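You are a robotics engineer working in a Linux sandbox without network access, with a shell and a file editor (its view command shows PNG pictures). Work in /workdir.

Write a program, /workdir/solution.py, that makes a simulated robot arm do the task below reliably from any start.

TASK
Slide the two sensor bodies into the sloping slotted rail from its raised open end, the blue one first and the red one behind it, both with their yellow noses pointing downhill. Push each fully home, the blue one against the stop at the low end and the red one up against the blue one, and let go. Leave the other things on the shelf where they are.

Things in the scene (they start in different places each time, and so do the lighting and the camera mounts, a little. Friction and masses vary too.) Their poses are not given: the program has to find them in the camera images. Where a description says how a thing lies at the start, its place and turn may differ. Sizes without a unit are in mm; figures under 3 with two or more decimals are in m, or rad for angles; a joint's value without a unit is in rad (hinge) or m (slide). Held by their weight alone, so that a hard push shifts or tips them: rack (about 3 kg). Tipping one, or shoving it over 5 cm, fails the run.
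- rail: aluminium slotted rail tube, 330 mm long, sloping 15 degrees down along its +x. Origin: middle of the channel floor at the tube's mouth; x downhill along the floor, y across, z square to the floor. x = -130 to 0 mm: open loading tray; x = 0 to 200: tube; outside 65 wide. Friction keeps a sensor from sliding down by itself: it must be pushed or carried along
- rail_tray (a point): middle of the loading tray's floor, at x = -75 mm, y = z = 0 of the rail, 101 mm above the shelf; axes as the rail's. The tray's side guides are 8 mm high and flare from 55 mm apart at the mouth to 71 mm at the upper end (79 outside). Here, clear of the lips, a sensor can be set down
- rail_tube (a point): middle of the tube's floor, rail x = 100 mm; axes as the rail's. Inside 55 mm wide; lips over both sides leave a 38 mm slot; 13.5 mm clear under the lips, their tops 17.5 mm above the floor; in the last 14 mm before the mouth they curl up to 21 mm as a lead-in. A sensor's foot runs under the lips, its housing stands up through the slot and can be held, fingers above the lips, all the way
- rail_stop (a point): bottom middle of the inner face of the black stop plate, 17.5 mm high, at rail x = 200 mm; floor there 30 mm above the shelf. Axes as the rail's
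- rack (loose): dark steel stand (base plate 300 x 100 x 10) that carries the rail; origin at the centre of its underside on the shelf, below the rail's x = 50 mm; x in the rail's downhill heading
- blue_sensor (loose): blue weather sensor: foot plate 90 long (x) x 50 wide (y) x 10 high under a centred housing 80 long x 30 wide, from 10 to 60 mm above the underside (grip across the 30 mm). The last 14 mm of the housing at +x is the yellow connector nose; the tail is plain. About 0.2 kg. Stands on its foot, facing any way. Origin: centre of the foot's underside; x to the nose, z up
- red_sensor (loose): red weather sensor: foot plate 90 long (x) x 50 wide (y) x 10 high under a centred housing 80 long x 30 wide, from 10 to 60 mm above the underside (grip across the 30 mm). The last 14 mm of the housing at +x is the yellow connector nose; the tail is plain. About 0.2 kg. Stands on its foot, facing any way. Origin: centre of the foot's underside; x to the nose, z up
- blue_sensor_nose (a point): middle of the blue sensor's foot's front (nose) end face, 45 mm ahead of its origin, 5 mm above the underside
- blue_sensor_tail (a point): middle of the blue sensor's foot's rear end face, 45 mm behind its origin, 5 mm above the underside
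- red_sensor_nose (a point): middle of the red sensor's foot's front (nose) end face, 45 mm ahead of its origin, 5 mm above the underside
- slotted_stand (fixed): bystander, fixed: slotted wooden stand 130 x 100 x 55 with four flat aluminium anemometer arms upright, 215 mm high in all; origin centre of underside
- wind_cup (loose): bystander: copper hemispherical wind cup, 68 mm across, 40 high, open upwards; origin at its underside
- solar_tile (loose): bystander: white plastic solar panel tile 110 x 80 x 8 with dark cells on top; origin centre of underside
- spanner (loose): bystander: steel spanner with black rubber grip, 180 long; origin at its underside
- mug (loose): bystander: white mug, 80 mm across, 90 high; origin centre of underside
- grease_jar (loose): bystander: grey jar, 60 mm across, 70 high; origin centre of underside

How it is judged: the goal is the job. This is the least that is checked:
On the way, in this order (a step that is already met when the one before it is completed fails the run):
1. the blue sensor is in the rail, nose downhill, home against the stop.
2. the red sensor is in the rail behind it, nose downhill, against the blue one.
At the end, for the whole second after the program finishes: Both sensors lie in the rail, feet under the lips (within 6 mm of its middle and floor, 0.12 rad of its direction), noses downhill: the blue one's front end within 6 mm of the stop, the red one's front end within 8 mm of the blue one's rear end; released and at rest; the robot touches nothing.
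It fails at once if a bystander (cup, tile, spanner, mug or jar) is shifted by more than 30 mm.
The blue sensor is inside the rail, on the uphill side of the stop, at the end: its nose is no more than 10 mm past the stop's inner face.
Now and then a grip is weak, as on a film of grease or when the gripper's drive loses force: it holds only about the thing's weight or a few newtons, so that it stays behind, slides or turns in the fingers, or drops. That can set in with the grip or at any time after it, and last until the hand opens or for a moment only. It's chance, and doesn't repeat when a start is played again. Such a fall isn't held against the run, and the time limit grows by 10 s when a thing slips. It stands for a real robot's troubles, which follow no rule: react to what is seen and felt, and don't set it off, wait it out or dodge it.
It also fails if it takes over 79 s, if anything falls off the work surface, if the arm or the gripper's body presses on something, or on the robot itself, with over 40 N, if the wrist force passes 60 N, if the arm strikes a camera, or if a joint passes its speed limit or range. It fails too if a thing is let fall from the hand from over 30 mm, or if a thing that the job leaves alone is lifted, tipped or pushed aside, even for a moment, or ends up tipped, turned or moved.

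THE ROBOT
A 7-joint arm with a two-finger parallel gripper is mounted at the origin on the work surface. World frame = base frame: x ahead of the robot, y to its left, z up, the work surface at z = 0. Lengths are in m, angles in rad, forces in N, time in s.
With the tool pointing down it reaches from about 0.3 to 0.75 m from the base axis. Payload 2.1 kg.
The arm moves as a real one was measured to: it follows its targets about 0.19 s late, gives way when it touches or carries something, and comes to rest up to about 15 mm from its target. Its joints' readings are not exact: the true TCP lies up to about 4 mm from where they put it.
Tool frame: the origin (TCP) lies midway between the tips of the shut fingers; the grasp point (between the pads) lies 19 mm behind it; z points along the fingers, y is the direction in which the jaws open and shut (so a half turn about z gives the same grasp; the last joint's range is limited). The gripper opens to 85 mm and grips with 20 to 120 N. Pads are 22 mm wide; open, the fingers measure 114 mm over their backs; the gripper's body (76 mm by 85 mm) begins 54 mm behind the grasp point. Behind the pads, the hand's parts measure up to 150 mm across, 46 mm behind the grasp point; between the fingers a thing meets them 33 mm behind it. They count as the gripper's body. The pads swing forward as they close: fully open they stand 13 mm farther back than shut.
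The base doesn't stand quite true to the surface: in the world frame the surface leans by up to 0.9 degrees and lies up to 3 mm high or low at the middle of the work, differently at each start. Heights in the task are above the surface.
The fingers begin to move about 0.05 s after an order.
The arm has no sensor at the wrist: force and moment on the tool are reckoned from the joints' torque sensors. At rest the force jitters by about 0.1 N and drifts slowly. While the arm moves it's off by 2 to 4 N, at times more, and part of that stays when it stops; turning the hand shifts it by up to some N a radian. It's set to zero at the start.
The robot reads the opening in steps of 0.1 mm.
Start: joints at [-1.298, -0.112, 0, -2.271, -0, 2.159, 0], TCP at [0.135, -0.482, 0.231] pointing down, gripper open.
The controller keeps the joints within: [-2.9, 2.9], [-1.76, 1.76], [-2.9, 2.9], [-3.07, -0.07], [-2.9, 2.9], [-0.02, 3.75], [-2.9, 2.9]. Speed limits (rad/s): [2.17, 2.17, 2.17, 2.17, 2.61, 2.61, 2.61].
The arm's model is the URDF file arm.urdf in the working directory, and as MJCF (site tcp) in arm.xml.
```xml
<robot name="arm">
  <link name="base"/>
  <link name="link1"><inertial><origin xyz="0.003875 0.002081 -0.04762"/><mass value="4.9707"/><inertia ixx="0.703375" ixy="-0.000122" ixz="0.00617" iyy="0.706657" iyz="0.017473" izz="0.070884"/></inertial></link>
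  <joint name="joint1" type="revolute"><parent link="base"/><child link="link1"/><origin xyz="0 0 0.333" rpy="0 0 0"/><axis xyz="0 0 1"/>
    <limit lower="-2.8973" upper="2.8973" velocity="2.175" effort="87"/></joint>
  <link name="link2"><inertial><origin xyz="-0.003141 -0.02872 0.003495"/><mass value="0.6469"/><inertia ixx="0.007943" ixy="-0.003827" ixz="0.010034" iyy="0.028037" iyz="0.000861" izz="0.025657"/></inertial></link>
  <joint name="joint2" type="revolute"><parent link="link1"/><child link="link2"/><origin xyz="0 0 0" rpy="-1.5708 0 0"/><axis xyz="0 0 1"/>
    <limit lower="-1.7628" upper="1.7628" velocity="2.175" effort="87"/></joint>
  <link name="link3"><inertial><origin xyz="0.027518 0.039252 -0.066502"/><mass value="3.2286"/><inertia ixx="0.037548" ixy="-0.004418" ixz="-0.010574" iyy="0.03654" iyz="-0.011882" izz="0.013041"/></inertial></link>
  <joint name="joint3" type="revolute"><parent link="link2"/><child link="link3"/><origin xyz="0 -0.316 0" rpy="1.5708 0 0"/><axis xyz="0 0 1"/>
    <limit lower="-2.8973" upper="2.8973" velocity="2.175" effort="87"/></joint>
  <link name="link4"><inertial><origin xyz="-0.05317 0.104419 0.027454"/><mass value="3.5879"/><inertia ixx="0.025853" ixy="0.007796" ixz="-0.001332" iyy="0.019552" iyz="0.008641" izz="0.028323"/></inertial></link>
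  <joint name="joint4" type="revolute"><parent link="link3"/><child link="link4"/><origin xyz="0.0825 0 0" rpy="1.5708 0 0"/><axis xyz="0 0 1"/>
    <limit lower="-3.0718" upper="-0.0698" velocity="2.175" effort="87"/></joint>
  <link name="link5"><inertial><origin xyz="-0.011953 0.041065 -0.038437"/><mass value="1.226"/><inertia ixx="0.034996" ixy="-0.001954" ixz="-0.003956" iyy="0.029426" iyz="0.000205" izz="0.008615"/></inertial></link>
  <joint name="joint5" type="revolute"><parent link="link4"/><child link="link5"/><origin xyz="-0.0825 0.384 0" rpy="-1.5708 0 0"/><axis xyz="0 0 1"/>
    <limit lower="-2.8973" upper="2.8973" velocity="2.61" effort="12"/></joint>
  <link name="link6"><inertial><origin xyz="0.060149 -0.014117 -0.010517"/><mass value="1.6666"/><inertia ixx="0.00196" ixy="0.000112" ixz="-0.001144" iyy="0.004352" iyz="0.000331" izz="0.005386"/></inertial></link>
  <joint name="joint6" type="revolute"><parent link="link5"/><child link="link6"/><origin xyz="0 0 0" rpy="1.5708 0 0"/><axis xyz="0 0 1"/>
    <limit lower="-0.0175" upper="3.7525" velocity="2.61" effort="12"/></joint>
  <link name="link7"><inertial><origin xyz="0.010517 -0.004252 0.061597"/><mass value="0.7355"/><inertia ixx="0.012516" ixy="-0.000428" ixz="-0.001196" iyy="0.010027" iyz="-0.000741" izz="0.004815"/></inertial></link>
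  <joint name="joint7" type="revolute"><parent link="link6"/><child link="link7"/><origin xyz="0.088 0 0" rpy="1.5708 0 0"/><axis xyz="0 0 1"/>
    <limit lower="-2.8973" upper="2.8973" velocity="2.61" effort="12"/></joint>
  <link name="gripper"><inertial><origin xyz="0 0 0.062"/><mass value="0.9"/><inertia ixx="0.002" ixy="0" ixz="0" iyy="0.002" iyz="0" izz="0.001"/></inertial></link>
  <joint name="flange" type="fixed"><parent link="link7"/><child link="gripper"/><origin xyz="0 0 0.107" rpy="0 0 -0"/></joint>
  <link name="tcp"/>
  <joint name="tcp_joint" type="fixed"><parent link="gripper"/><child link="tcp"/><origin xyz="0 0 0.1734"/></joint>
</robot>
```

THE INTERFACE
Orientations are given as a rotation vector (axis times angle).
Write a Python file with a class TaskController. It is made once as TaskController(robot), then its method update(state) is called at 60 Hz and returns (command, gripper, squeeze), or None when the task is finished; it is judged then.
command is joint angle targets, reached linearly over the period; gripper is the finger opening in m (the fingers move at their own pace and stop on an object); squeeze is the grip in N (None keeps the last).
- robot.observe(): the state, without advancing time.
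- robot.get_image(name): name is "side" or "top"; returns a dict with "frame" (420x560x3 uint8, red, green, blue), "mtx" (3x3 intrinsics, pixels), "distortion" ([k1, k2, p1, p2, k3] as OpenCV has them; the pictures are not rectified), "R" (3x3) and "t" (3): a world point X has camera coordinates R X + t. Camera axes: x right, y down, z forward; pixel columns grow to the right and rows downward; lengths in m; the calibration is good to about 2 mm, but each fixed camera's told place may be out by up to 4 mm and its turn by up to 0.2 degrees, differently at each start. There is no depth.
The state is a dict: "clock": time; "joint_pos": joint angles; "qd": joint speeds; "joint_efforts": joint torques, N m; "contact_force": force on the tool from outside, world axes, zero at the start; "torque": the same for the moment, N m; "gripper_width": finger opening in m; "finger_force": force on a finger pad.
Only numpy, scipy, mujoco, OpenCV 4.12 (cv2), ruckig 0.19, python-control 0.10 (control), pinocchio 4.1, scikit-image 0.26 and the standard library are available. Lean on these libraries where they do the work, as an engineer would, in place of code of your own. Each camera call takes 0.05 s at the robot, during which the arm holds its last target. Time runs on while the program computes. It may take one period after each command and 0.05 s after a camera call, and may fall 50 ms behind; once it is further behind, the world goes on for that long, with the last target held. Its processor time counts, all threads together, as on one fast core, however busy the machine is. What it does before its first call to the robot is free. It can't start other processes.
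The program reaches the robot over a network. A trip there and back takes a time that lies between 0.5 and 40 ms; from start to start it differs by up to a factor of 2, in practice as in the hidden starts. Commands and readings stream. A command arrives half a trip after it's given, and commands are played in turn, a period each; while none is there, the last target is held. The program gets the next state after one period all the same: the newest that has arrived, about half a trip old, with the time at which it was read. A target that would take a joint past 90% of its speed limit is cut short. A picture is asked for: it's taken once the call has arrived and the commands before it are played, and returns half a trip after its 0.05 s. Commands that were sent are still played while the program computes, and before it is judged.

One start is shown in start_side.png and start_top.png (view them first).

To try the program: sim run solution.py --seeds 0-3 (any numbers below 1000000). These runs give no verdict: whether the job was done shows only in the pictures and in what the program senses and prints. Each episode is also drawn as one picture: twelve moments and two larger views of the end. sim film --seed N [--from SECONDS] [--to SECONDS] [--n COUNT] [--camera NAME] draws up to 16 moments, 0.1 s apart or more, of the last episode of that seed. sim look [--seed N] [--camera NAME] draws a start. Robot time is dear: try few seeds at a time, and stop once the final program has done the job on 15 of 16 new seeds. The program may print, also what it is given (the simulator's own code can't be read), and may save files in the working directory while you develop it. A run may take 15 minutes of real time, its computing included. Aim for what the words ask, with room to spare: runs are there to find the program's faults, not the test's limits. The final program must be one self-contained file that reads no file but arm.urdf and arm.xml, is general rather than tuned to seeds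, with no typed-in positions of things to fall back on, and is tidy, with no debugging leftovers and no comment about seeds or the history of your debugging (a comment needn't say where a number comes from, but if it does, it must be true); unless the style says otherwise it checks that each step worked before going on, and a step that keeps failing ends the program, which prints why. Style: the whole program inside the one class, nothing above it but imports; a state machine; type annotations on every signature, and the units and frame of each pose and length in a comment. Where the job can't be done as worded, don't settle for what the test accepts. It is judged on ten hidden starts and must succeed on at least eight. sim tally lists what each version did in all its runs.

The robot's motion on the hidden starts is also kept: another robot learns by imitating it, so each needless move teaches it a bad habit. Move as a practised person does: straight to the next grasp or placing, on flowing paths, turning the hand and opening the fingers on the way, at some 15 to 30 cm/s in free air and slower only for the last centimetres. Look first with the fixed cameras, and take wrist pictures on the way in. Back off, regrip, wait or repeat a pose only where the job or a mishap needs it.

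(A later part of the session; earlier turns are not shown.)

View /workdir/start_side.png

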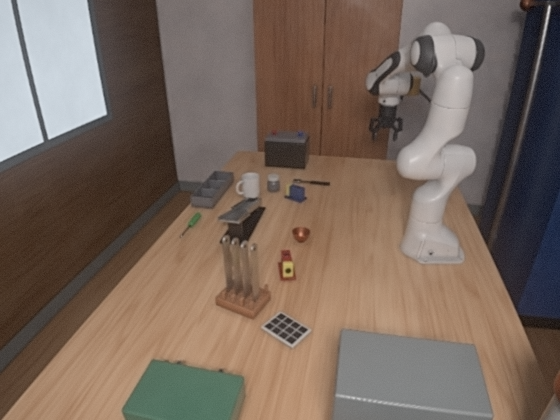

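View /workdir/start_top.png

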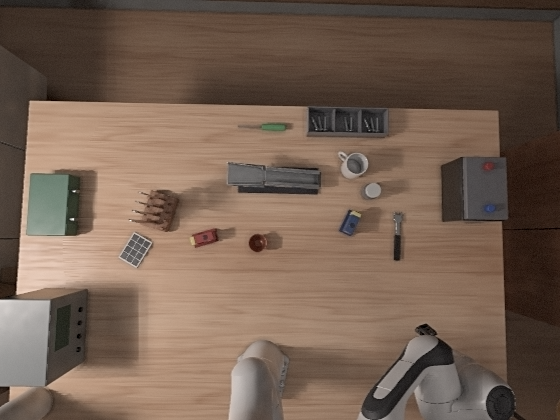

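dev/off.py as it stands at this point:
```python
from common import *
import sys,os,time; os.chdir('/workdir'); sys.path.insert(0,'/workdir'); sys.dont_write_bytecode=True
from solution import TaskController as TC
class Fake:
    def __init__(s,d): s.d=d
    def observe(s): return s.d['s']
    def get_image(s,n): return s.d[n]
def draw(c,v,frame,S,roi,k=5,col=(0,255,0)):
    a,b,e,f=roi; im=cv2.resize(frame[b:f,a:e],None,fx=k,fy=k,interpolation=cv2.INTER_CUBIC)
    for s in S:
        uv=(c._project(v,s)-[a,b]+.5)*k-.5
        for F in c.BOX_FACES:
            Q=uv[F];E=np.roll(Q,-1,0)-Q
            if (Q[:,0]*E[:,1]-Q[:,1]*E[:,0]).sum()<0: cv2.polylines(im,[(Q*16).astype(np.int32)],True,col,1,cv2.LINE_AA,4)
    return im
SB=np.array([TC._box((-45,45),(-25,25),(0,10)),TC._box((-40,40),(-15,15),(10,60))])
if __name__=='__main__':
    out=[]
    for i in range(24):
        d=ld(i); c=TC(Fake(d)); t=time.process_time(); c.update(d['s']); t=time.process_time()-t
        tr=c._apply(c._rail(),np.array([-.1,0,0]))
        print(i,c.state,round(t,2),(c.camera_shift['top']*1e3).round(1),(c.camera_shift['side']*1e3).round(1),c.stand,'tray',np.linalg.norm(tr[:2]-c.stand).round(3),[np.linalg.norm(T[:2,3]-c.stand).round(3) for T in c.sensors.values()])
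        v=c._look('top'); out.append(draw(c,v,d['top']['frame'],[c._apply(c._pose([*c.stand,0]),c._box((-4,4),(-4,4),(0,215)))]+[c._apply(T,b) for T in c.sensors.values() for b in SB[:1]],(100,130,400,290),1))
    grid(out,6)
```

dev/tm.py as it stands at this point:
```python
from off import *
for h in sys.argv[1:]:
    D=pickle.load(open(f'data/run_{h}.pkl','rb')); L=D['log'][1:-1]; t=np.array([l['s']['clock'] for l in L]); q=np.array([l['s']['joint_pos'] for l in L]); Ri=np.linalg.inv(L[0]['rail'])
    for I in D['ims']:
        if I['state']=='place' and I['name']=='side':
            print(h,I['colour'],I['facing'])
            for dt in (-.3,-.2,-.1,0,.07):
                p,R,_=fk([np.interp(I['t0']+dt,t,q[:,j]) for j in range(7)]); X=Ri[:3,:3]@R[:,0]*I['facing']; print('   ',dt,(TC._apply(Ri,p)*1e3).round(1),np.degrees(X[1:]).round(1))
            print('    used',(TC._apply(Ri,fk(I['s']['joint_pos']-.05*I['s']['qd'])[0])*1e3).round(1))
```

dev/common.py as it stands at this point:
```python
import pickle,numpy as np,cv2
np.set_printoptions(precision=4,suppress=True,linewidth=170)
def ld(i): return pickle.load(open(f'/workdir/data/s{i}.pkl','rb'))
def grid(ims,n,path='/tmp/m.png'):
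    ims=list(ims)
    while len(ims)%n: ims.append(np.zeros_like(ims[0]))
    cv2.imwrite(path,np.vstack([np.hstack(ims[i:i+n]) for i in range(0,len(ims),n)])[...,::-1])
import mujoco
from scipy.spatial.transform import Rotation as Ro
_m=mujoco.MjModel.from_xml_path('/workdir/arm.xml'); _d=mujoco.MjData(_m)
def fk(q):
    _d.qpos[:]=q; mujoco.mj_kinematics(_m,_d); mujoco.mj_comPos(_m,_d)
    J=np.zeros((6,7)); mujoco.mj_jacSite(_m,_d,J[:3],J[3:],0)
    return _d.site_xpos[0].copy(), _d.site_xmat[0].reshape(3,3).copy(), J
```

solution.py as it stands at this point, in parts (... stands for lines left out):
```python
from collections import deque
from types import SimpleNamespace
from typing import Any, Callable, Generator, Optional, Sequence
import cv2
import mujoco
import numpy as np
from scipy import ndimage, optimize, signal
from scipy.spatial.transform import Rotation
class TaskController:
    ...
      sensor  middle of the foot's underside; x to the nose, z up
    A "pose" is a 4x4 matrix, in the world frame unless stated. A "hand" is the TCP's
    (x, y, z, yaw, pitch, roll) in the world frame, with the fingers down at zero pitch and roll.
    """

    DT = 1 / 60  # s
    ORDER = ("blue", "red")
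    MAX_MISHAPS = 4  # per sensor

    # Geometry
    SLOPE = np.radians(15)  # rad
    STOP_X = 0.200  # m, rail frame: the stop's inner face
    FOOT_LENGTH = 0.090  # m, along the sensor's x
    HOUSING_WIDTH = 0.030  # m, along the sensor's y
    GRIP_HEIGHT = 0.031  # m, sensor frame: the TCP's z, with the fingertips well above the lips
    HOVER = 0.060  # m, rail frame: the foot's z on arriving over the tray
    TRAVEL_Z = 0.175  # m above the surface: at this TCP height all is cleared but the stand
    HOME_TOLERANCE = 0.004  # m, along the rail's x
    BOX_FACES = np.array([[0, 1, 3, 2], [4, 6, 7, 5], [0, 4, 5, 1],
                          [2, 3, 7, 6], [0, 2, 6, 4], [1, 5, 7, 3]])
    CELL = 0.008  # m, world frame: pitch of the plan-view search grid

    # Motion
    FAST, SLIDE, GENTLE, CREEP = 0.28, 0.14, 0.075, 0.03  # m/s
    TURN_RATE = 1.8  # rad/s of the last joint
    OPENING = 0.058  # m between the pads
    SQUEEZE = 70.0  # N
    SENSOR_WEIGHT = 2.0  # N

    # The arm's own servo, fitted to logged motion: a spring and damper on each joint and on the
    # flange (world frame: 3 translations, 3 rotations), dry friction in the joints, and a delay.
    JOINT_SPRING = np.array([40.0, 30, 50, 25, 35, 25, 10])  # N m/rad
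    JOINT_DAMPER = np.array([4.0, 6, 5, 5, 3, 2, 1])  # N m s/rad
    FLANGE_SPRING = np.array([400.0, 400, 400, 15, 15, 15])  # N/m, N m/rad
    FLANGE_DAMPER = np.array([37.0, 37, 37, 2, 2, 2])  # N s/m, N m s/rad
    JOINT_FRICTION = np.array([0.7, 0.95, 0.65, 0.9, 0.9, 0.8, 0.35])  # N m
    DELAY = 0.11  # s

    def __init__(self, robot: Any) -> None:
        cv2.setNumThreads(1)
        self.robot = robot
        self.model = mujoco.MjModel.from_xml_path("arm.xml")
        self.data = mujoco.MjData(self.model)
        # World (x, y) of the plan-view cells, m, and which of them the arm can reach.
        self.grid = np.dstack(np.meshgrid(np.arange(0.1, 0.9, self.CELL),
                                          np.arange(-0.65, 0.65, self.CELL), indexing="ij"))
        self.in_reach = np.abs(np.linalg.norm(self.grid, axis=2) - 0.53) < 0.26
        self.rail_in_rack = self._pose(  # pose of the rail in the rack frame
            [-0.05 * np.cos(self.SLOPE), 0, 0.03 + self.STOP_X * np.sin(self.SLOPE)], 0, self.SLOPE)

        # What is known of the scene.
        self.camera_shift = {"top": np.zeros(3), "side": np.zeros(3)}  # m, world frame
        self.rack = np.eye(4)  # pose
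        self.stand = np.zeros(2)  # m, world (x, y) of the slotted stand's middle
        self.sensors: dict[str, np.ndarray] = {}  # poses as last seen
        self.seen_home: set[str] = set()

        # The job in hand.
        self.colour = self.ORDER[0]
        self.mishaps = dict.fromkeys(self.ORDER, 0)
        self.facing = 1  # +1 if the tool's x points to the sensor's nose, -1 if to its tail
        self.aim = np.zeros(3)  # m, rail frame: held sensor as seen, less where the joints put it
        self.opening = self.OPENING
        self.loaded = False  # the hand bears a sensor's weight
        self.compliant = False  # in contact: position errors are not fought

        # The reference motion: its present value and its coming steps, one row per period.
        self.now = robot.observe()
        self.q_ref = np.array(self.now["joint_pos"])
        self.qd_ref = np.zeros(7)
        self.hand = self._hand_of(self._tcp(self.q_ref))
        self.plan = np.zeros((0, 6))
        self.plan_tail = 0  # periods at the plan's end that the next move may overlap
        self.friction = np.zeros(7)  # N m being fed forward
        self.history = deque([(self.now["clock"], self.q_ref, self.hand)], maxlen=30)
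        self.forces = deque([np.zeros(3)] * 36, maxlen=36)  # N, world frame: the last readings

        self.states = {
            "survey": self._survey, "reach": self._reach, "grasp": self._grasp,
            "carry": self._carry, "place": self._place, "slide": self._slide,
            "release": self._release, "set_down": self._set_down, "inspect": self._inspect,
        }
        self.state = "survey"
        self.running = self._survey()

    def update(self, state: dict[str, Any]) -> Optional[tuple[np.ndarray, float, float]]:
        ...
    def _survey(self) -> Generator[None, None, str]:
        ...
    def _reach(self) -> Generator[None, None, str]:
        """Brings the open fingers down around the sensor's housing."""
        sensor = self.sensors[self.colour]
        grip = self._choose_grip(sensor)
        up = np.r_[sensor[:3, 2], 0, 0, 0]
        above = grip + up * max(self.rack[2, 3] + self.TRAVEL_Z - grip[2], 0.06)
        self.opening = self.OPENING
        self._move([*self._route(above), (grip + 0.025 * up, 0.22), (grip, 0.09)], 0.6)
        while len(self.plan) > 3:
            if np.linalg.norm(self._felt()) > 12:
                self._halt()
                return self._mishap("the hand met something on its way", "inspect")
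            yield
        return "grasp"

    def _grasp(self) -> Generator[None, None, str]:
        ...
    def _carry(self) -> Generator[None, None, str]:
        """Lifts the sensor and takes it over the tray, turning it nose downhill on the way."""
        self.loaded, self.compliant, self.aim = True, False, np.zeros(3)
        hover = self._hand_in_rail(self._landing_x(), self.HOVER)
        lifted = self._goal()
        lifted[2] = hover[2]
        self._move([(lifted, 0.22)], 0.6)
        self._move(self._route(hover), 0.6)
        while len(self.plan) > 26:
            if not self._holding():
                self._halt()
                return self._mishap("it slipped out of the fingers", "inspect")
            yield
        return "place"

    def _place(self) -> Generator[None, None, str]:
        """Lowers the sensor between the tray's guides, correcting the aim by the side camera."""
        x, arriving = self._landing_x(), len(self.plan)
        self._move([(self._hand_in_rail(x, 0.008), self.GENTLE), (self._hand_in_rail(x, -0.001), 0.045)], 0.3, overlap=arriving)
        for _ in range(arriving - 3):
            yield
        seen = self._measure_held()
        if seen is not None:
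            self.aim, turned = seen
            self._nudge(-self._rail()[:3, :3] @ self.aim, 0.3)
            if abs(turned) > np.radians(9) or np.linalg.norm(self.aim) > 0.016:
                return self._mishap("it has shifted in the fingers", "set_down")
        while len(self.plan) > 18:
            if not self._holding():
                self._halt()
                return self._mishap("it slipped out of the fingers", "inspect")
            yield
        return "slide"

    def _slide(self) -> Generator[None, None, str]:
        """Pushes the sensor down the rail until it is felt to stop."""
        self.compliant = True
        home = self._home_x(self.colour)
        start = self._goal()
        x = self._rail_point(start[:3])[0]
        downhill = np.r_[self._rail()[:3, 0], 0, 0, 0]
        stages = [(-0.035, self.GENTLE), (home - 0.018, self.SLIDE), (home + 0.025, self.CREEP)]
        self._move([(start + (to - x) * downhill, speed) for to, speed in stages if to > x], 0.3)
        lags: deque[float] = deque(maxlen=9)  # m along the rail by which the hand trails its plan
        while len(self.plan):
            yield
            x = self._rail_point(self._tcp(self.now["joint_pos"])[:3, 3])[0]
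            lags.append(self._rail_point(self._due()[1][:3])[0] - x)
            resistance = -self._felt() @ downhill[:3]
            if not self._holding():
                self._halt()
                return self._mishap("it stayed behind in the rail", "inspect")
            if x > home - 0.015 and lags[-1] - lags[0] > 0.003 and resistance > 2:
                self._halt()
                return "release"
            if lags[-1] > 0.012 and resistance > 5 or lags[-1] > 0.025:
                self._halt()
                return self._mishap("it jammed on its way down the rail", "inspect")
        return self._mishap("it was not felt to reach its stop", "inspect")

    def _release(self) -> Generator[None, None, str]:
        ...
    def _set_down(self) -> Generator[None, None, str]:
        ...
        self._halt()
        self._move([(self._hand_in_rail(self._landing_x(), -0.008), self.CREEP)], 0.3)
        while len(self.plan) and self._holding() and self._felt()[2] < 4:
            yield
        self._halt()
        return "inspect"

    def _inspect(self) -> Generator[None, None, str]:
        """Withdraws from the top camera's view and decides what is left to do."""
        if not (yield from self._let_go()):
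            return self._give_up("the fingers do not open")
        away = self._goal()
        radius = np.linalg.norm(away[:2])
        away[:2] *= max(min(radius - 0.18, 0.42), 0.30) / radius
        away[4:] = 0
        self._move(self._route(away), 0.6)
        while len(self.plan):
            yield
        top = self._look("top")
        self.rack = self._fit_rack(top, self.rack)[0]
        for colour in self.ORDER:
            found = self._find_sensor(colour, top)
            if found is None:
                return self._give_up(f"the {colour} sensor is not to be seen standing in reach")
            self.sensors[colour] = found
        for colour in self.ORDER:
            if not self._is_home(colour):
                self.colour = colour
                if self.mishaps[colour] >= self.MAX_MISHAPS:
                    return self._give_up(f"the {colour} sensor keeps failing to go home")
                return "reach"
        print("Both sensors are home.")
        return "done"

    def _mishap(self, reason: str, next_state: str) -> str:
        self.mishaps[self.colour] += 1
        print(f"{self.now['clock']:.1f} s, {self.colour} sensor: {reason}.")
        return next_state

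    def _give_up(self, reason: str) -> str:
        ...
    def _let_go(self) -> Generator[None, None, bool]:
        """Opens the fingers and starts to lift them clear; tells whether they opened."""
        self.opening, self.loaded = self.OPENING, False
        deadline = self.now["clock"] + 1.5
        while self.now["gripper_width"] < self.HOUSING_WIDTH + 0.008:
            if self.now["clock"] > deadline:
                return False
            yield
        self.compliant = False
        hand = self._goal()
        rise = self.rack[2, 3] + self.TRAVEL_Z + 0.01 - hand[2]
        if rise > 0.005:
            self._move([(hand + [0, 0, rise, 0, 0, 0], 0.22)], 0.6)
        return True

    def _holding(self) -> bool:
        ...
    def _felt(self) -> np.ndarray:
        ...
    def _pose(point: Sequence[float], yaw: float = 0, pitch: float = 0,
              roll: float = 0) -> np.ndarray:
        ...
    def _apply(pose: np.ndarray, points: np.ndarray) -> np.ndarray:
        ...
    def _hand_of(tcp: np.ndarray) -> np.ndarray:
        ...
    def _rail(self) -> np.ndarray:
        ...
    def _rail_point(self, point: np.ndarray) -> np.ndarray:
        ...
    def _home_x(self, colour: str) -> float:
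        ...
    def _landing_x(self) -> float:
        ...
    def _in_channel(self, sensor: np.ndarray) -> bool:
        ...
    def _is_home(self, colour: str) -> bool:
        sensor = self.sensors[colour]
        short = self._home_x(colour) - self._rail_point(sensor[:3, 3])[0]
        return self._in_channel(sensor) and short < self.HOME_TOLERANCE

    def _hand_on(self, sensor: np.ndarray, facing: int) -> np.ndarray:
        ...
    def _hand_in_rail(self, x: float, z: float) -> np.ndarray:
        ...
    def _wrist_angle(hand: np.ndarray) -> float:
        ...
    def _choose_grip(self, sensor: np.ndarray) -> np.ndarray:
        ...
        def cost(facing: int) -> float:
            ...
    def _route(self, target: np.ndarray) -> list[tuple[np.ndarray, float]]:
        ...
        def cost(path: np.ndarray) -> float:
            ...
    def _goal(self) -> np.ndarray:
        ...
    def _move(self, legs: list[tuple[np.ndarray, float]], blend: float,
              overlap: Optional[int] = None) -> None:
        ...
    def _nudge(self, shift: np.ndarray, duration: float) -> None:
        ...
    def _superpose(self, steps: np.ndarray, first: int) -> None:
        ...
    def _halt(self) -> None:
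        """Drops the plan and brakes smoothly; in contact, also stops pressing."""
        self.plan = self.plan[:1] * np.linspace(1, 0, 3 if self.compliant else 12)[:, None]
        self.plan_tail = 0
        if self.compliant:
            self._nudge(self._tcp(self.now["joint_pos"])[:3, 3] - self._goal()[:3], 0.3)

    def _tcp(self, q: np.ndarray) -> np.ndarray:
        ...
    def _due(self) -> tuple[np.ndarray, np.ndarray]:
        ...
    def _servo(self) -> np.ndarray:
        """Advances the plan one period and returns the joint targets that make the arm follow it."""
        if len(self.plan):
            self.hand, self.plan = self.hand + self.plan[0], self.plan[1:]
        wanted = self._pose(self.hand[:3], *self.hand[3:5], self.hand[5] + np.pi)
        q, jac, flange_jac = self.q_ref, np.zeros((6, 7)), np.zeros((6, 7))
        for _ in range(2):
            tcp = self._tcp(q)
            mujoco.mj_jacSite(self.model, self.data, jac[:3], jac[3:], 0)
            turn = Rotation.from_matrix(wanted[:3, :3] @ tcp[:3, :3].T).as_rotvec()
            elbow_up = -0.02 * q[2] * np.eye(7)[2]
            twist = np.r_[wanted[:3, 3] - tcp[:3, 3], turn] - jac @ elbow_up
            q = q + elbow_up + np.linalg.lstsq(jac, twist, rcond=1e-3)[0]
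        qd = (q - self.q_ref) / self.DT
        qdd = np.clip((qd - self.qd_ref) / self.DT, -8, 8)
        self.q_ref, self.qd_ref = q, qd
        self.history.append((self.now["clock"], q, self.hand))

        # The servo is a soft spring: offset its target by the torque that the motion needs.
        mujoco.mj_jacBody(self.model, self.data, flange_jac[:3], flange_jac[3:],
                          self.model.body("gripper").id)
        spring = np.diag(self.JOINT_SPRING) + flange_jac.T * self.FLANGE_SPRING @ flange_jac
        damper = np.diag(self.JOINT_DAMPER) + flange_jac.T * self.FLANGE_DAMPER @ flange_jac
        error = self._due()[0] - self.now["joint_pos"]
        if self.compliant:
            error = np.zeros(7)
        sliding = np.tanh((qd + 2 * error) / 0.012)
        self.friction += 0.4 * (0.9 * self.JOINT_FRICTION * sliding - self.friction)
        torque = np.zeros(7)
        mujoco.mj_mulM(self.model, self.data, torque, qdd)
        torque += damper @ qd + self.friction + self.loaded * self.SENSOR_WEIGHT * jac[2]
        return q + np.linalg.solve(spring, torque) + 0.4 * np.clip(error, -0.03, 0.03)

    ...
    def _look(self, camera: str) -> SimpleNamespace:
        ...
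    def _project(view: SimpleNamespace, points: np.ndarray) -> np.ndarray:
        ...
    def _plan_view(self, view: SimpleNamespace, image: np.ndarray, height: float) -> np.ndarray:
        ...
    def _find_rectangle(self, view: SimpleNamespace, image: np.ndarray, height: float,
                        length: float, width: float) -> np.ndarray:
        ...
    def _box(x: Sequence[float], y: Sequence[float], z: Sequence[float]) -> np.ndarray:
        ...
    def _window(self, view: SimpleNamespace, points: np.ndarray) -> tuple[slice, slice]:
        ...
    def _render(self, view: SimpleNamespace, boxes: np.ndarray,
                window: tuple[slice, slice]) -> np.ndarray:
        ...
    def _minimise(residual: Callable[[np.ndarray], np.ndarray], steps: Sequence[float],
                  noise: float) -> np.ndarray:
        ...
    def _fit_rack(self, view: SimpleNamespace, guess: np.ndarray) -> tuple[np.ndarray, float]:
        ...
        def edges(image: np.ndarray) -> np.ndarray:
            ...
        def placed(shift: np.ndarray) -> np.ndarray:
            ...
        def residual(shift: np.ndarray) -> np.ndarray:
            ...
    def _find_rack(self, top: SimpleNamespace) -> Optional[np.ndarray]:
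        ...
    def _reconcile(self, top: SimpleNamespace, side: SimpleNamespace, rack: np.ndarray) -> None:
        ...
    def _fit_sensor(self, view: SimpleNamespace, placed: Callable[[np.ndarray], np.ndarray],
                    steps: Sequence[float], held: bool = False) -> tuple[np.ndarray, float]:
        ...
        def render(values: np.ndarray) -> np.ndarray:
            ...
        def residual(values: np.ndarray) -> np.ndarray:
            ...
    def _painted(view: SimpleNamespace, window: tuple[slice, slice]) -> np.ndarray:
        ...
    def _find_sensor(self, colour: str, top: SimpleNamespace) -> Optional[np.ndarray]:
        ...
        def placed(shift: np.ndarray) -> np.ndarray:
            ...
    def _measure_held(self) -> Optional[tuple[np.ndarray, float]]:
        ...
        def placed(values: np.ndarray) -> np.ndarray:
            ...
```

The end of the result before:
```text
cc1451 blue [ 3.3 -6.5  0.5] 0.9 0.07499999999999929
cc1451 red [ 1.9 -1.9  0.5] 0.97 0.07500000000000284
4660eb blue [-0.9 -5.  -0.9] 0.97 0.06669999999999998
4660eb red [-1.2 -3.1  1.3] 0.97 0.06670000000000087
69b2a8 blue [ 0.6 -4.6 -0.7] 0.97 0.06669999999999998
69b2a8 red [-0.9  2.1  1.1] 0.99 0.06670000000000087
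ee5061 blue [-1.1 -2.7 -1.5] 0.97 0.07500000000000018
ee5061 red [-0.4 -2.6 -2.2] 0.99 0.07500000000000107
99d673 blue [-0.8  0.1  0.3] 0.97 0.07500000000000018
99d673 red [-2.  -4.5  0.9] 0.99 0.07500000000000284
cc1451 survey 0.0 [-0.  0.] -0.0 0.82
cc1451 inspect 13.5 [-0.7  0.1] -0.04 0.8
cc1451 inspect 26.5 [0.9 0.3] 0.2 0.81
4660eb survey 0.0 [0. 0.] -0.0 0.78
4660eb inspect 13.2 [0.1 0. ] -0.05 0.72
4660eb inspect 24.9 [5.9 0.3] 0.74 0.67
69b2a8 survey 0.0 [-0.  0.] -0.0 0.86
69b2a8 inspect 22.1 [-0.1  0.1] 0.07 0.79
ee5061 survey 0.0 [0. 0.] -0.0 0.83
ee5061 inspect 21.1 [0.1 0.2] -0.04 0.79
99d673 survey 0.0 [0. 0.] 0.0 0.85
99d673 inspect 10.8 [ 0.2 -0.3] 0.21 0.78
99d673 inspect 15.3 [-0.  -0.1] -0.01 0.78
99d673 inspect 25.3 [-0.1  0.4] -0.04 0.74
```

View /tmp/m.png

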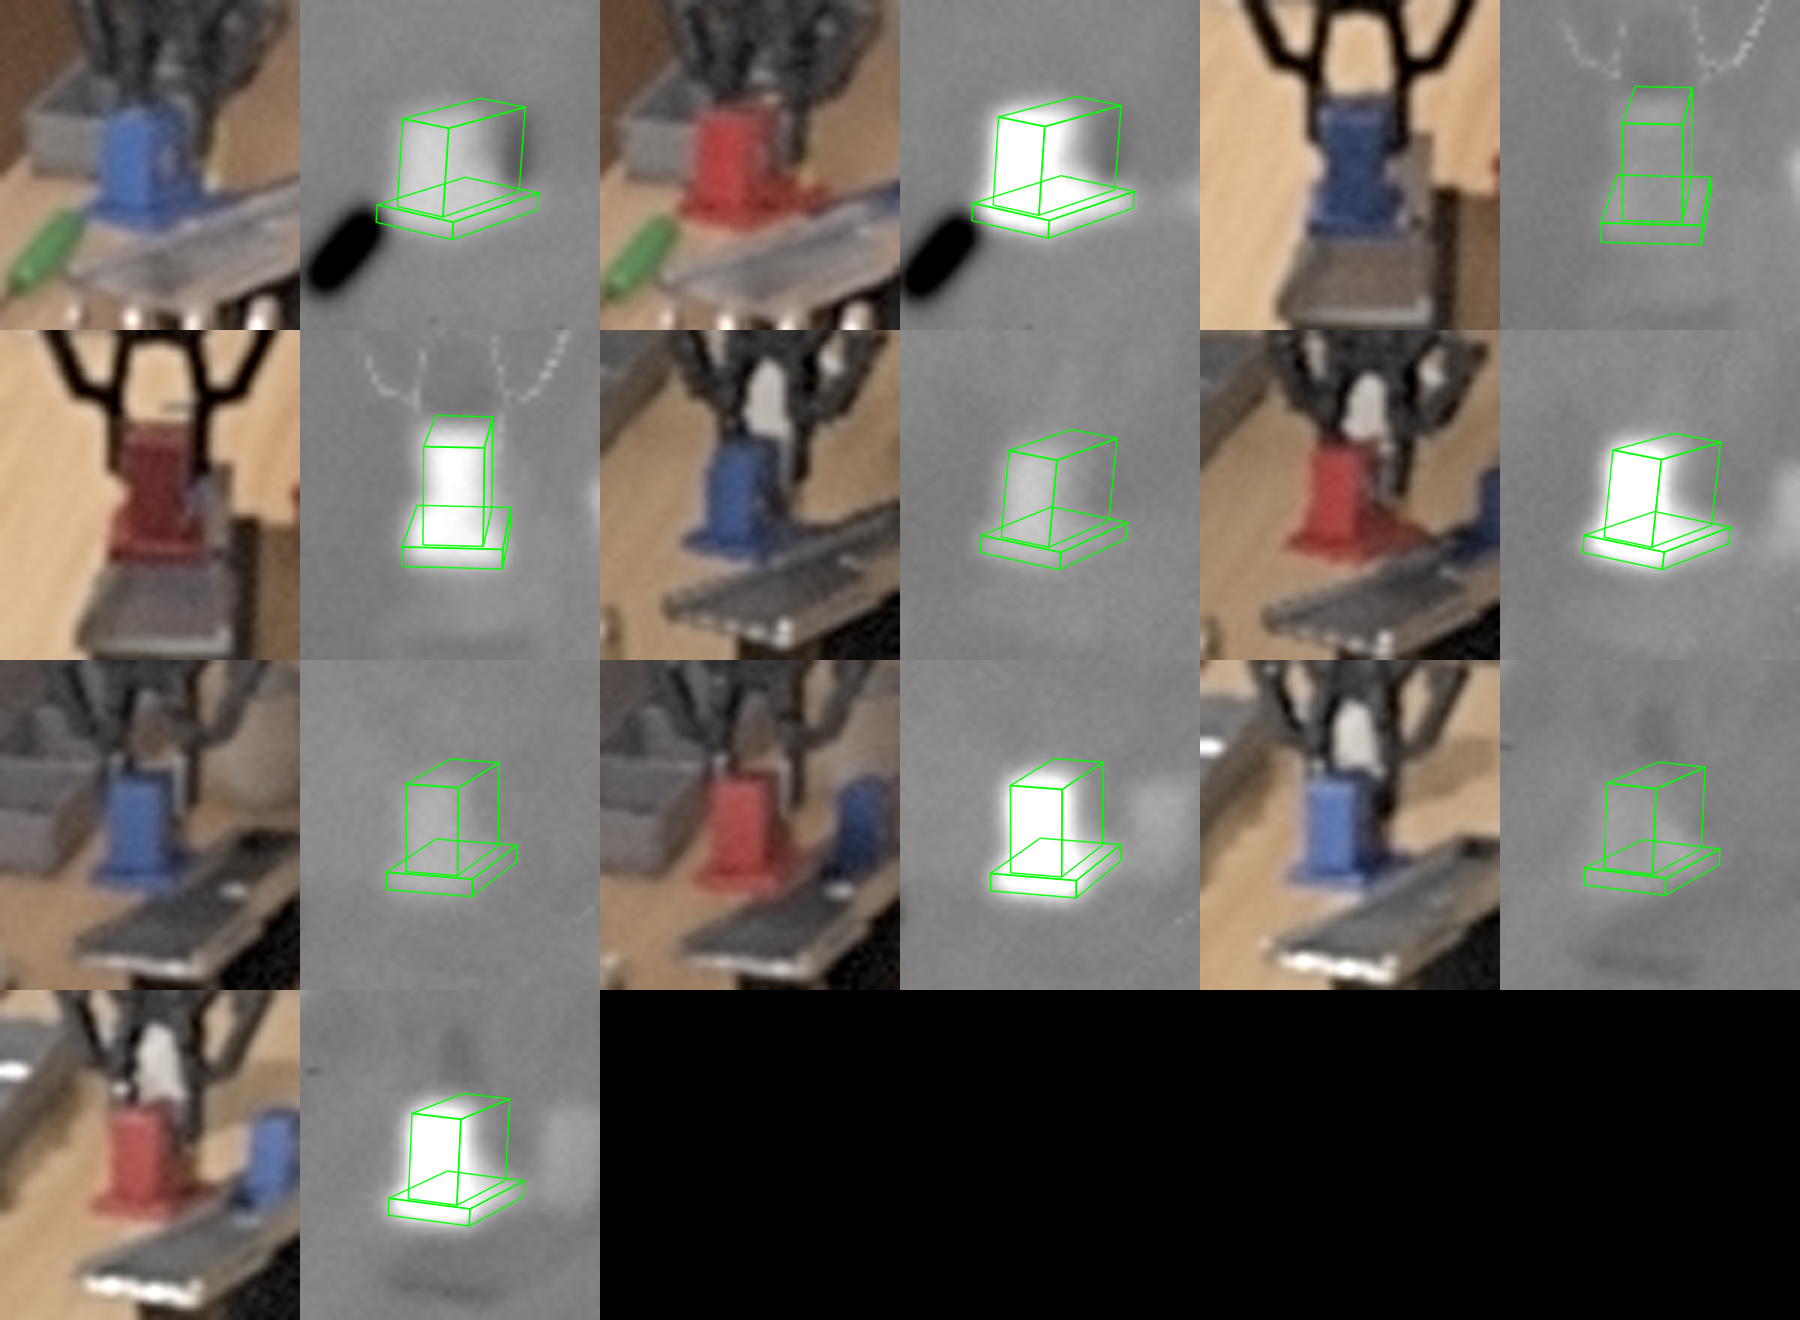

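```bash
cd /workdir/dev; python3 - <<'E'
from off import *
L=pickle.load(open('data/run_99d673.pkl','rb'))['log'][1:-1]
for a,b in zip(L[280:420:6],L[281:421:6]): print(round(a['s']['clock'],2),a['q'][6].round(3),((b['q']-a['q'])*60)[[0,4,6]].round(2),((b['out'][0]-a['out'][0])*60)[6].round(2),a['s']['qd'][6].round(2))
import common
from scipy.signal import savgol_filter as sg
m,d=common._m,common._d; m.opt.gravity[:]=0
F=[];V=[];Q=[];S=[]
for n,h in enumerate("cc1451 4660eb 69b2a8 ee5061 99d673".split()):
    L=pickle.load(open(f'data/run_{h}.pkl','rb'))['log'][1:-1]; t=np.array([l['s']['clock'] for l in L]); q=np.array([l['s']['joint_pos'] for l in L]); qd=np.array([l['s']['qd'] for l in L]); qc=np.array([l['out'][0] for l in L])
    qdd=sg(qd,9,2,deriv=1,delta=1/60,axis=0); c=np.array([np.interp(t-.108,t,qc[:,j]) for j in range(7)]).T
    for k,l in enumerate(L):
        if l['state'] not in('reach','carry','inspect') or l['state']!=L[k-20]['state'] or abs(qd[k,6])>1.7: continue
        d.qpos[:]=q[k];d.qvel[:]=qd[k];mujoco.mj_forward(m,d);r=np.zeros(7);mujoco.mj_mulM(m,d,r,qdd[k]);J=np.zeros((6,7));mujoco.mj_jacBody(m,d,J[:3],J[3:],8);e=c[k]-q[k]
        F.append(TC.JOINT_SPRING*e-TC.JOINT_DAMPER*qd[k]+J.T@(TC.FLANGE_SPRING*(J@e)-TC.FLANGE_DAMPER*(J@qd[k]))-r-d.qfrc_bias-J[2]*2*(l['state']=='carry'));V.append(qd[k]);Q.append(q[k]);S.append(n)
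F,V,Q,S=map(np.array,(F,V,Q,S))
import matplotlib; matplotlib.use('Agg'); import matplotlib.pyplot as plt
fig,ax=plt.subplots(2,4,figsize=(19,10))
for j in range(7):
    ax.flat[j].scatter(V[:,j],F[:,j],c=S,s=4,cmap='tab10',vmax=10); ax.flat[j].grid(); mv=abs(V[:,j])>.02
    print(j,np.linalg.lstsq(np.c_[np.sign(V[mv,j]),V[mv,j],np.ones(mv.sum())],F[mv,j],rcond=None)[0])
plt.tight_layout();plt.savefig('/tmp/m.png',dpi=90)
E
```

View /tmp/m.png

```text
4.99 0.998 [ 0.04  0.05 -0.03] -0.04 -0.03
5.09 0.994 [ 0.03  0.05 -0.04] -0.04 -0.03
5.19 0.99 [ 0.03  0.06 -0.04] -0.04 -0.04
5.29 0.987 [ 0.04  0.05 -0.04] -0.02 -0.04
5.39 0.983 [ 0.04  0.04 -0.03] -0.01 -0.04
5.49 0.981 [ 0.04  0.03 -0.02] -0.01 -0.03
5.59 0.978 [ 0.03  0.01 -0.07] -0.25 -0.02
5.69 0.962 [-0.   -0.03 -0.34] -0.71 -0.04
5.79 0.909 [-0.05 -0.08 -0.82] -1.48 -0.24
5.89 0.805 [-0.1  -0.11 -1.34] -1.85 -0.69
5.99 0.655 [-0.14 -0.07 -1.67] -1.9 -1.21
6.09 0.481 [-0.17  0.01 -1.81] -2.13 -1.62
6.19 0.296 [-0.2   0.12 -1.91] -2.02 -1.8
6.29 0.101 [-0.23  0.24 -2.02] -2.13 -1.87
6.39 -0.105 [-0.25  0.36 -2.13] -2.24 -1.96
6.49 -0.322 [-0.28  0.47 -2.22] -2.34 -1.99
6.59 -0.547 [-0.32  0.54 -2.29] -2.32 -2.0
6.69 -0.777 [-0.35  0.56 -2.3 ] -2.26 -2.01
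6.79 -1.005 [-0.39  0.51 -2.25] -2.14 -2.01
6.89 -1.225 [-0.41  0.41 -2.11] -1.82 -2.03
6.99 -1.423 [-0.37  0.25 -1.73] -1.09 -2.05
7.09 -1.572 [-0.26  0.11 -1.12] -0.38 -2.07
7.19 -1.658 [-0.12  0.05 -0.52] 0.04 -1.95
7.29 -1.692 [-0.03  0.03 -0.13] 0.19 -0.97
0 [0.6748 0.663  0.1955]
1 [ 0.9472  1.4025 -0.3594]
2 [ 0.4638  0.0177 -0.3002]
3 [ 0.7294  0.5114 -0.3935]
4 [0.8744 0.7652 0.079 ]
5 [ 0.7803 -0.0565 -0.1107]
6 [0.3723 0.0933 0.032 ]
```

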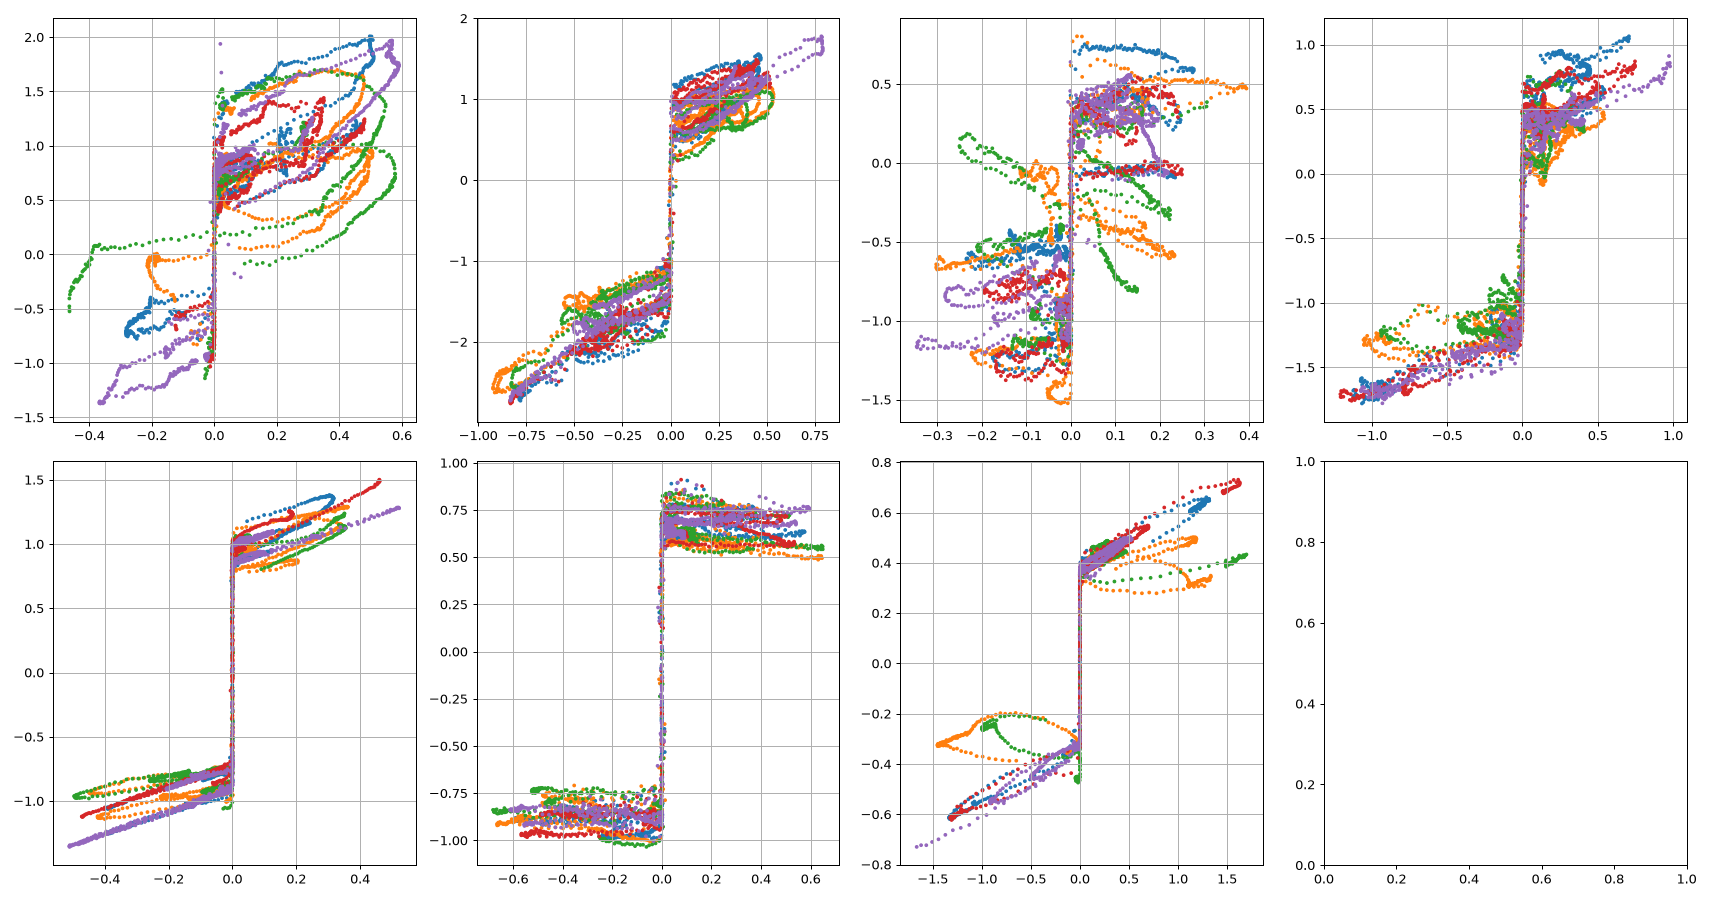

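```bash
cd /workdir; python3 - <<'E'
s=open('solution.py').read()
def rep(a,b):
    global s
    assert s.count(a)==1,(s.count(a),a); s=s.replace(a,b)
def between(a,b,new):
    global s
    i=s.index(a); j=s.index(b,i); s=s[:i]+new+s[j:]
rep("TURN_RATE = 1.8","TURN_RATE = 1.55")
rep("[4.0, 6, 5, 5, 3, 2, 1]","[4.7, 7.4, 5, 5.5, 3.8, 2, 1.1]")
rep("""[0.7, 0.95, 0.65, 0.9, 0.9, 0.8, 0.35])  # N m
""","""[0.67, 0.95, 0.5, 0.75, 0.87, 0.78, 0.37])  # N m
    JOINT_BIAS = np.array([0.2, -0.33, -0.25, -0.37, 0.08, -0.11, 0.03])  # N m
""")
rep("(0.9 * self.JOINT_FRICTION * sliding - self.friction)","(0.95 * self.JOINT_FRICTION * sliding + self.JOINT_BIAS - self.friction)")
rep("    HOME_TOLERANCE = 0.004  # m, along the rail's x\n","")
rep("MAX_MISHAPS = 4  # per sensor","MAX_TRIES = 5  # grasps per sensor")
rep("self.mishaps = dict","self.tries = dict")
rep("        self.seen_home: set[str] = set()\n","        self.felt_home: set[str] = set()  # the sensors that were felt to reach their stop\n")
rep("        self.mishaps[self.colour] += 1\n","")
rep("""                if self.mishaps[colour] >= self.MAX_MISHAPS:
                    return self._give_up(f"the {colour} sensor keeps failing to go home")
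""","")
rep("""        sensor = self.sensors[self.colour]
        grip = self._choose_grip(sensor)
""","""        self.tries[self.colour] += 1
        if self.tries[self.colour] > self.MAX_TRIES:
            return self._give_up(f"the {self.colour} sensor keeps failing to go home")
        self.felt_home.discard(self.colour)
        sensor = self.sensors[self.colour]
        if self._in_channel(sensor):
            sensor = self._rail() @ self._pose([self._rail_point(sensor[:3, 3])[0], -self.aim[1], 0])
        grip = self._choose_grip(sensor)
""")
rep("""                self._halt()
                return "release"
""","""                self._halt()
                self.felt_home.add(self.colour)
                return "release"
""")
rep("""                return self._mishap("it jammed on its way down the rail", "inspect")
""","""                return self._mishap("it jammed", "back_off" if x < -0.03 else "inspect")
""")
rep('''    def _inspect(self)''','''    def _back_off(self) -> Generator[None, None, str]:
        """Draws a sensor that caught at the mouth back to where the tray is wide."""
        self._move([(self._hand_in_rail(-0.08, -0.002), self.GENTLE)], 0.3)
        while len(self.plan):
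            yield
        self._halt()
        return "inspect"

    def _inspect(self)''')
rep('''"release": self._release, "set_down": self._set_down, "inspect": self._inspect,''','''"release": self._release, "inspect": self._inspect,
            "set_down": self._set_down, "back_off": self._back_off,''')
rep("""        self.opening, self.loaded = self.OPENING, False
        deadline""","""        while len(self.plan) > 6:  # ease off first, or the arm springs forward
            yield
        self.opening, self.loaded = self.OPENING, False
        deadline""")
rep("self._goal()[:3], 0.3)\n\n    def _tcp","self._goal()[:3], 0.25)\n\n    def _tcp")
rep("short < self.HOME_TOLERANCE","short < (0.006 if colour in self.felt_home else 0.002)")
rep("abs(turned) > np.radians(9)","abs(turned) > np.radians(5)")
rep("(self._hand_in_rail(x, -0.001), 0.045)","(self._hand_in_rail(x, -0.0005), 0.04)")
open('solution.py','w').write(s)
E
cat > dev/fin.py <<'E'
from off import *
for h in sys.argv[1:]:
    D=pickle.load(open(f'data/run_{h}.pkl','rb')); I=[I for I in D['ims'] if I['name']=='top'][-1]
    c=TC(Fake({'s':I['s'],'top':I['im']})); c.camera_shift=D['shift']; v=c._look('top'); c.rack=c._fit_rack(v,D['rack'])[0]; o=[]
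    for n in c.ORDER:
        T=c._find_sensor(n,v); o.append(np.round(np.r_[(c._rail_point(T[:3,3])-[c._home_x(n),0,0])[:2]*1e3,np.degrees((np.linalg.inv(c._rail())@T)[1,0])],1))
    print(h,*o)
E
cd dev; python3 fin.py cc1451 4660eb 69b2a8 ee5061 99d673; cd ..; sim run dev/wrap.py --seeds 4-9
```

```text
cc1451 [ 0.3 -1.1 -1.4] [-1.2 -1.4 -0.2]
4660eb [-1.2  1.9  0. ] [-1.9  1.5  1.6]
69b2a8 [-2.8 -0.3 -2. ] [-2.   1.   0.2]
ee5061 [-6.7  0.  -1.5] [-2.8  2.3  2.5]
99d673 [-6.5  2.9 -1.7] [-1.7  3.   2.4]
seed 4: ran (23.46 s, 0.33 s of it while the program computed)
  peaks (forces smoothed over 0.04 s; joint_speed as a share of its limit): {'wrist_N': 6.11, 'joint_speed': 0.6}
  printed:
    held blue (array([ 0. , -2.4, -3.2]), np.float64(1.6)) 0.026
    held red (array([ 0. , -4. , -2.7]), np.float64(0.8)) 0.024
    Both sensors are home.
    17490b survey@0.0 reach@0.4 grasp@3.4 carry@3.6 place@6.3 slide@7.2 release@10.3 reach@10.6 grasp@13.6 carry@13.9 place@16.0 slide@17.0 release@19.4 inspect@19.7 done@22.0
    blue [-3.5  0.6  0. ] red [-3.8  0.7  0. ] 
seed 5: ran (47.9 s, 0.57 s of it while the program computed)
  peaks (forces smoothed over 0.04 s; joint_speed as a share of its limit): {'wrist_N': 6.92, 'joint_speed': 0.76}
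  printed:
    held blue (array([ 0. , -0.7, -0.9]), np.float64(0.9)) 0.029
    held red (array([ 0. , -1.8, -5.6]), np.float64(1.3)) 0.031
    Both sensors are home.
    99d673 survey@0.0 reach@0.3 grasp@4.5 carry@4.8 place@7.3 slide@8.2 release@11.5 reach@11.8 grasp@14.2 carry@14.5 place@16.5 slide@17.5 release@20.0 inspect@20.3 reach@22.4 grasp@24.5 slide@24.8 release@25.2 reach@25.5 grasp@27.3 slide@27.6 release@27.9 inspect@28.2 reach@30.4 grasp@32.5 slide@32.8 release@33.2 reach@33.5 grasp@35.3 slide@35.5 release@35.9 inspect@36.2 reach@38.4 grasp@40.5 slide@40.8 release@41.1 reach@41.4 grasp@43.2 slide@43.5 release@43.9 inspect@44.2 done@46.4
    blue [-5.5  1.9  0. ] red [-1.6  1.6  0. ] 
seed 6: ran (24.75 s, 0.39 s of it while the program computed)
  peaks (forces smoothed over 0.04 s; joint_speed as a share of its limit): {'wrist_N': 5.81, 'joint_speed': 0.74}
  printed:
    held blue (array([ 0. , -2.4,  1.8]), np.float64(0.4)) 0.026
    held red (array([ 0. , -2.2, -1.1]), np.float64(-0.3)) 0.023
    Both sensors are home.
    dbedc3 survey@0.0 reach@0.4 grasp@4.9 carry@5.2 place@7.2 slide@8.2 release@11.2 reach@11.5 grasp@14.4 carry@14.7 place@17.3 slide@18.2 release@20.8 inspect@21.1 done@23.3
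    blue [-0.7  1.6  0. ] red [-1.8  0.9  0. ] 
seed 7: ran (23.52 s, 0.42 s of it while the program computed)
  peaks (forces smoothed over 0.04 s; joint_speed as a share of its limit): {'wrist_N': 6.13, 'joint_speed': 0.61}
  printed:
    held blue (array([ 0. ,  0.8, -6.6]), np.float64(-1.0)) 0.034
    held red (array([ 0. , -0.7, -0.4]), np.float64(0.0)) 0.021
    Both sensors are home.
    aa620d survey@0.0 reach@0.5 grasp@3.5 carry@3.8 place@6.5 slide@7.5 release@10.7 reach@11.0 grasp@14.2 carry@14.5 place@16.2 slide@17.1 release@19.5 inspect@19.8 done@22.1
    blue [-0.8  0.6  0. ] red [-1.3 -1.7  0. ] 
seed 8: ran (25.03 s, 0.34 s of it while the program computed)
  peaks (forces smoothed over 0.04 s; joint_speed as a share of its limit): {'wrist_N': 6.41, 'joint_speed': 0.77}
  printed:
    held blue (array([ 0. , -2.8,  0.7]), np.float64(-0.6)) 0.032
    held red (array([ 0. , -3. ,  1.2]), np.float64(-0.4)) 0.031
    Both sensors are home.
    456808 survey@0.0 reach@0.4 grasp@4.3 carry@4.6 place@6.3 slide@7.3 release@10.6 reach@10.9 grasp@14.2 carry@14.5 place@17.4 slide@18.4 release@20.8 inspect@21.1 done@23.5
    blue [-2.   1.9  0. ] red [-3.2  0.6  0. ] 
seed 9: ran (55.13 s, 0.62 s of it while the program computed)
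  peaks (forces smoothed over 0.04 s; joint_speed as a share of its limit): {'wrist_N': 7.15, 'joint_speed': 0.61}
  printed:
    held blue (array([ 0. ,  1.2, -5.3]), np.float64(-3.8)) 0.05
    held red (array([0. , 1.2, 2.9]), np.float64(-7.4)) 0.048
    17.7 s, red sensor: it has shifted in the fingers.
    Giving up: the blue sensor keeps failing to go home.
    7a3e4d survey@0.0 reach@0.4 grasp@4.9 carry@5.2 place@7.3 slide@8.3 release@11.5 reach@11.8 grasp@14.6 carry@14.9 place@17.2 set_down@17.6 inspect@19.5 reach@21.3 grasp@23.8 slide@24.1 release@24.4 reach@24.7 grasp@26.5 slide@26.8 release@27.1 inspect@27.4 reach@29.6 grasp@31.8 slide@32.1 release@32.4 reach@32.7 grasp@34.5 slide@34.8 release@35.2 inspect@35.5 reach@37.6 grasp@39.8 slide@40.1 release@40.5 reach@40.8 grasp@42.5 slide@42.8 release@43.2 inspect@43.5 reach@45.6 grasp@47.8 slide@48.1 release@48.4 reach@48.7 grasp@50.5 slide@50.8 release@51.2 inspect@51.5 failed@53.6
    blue [-11.8   1.7   0. ] red [-2.5  1.6  0. ] 
seed 4 drawn, picture: /workdir/pics/film_38_4.png
seed 5 drawn, picture: /workdir/pics/film_38_5.png
seed 6 drawn, picture: /workdir/pics/film_38_6.png
seed 7 drawn, picture: /workdir/pics/film_38_7.png
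seed 8 drawn, picture: /workdir/pics/film_38_8.png
seed 9 drawn, picture: /workdir/pics/film_38_9.png
6 run
```

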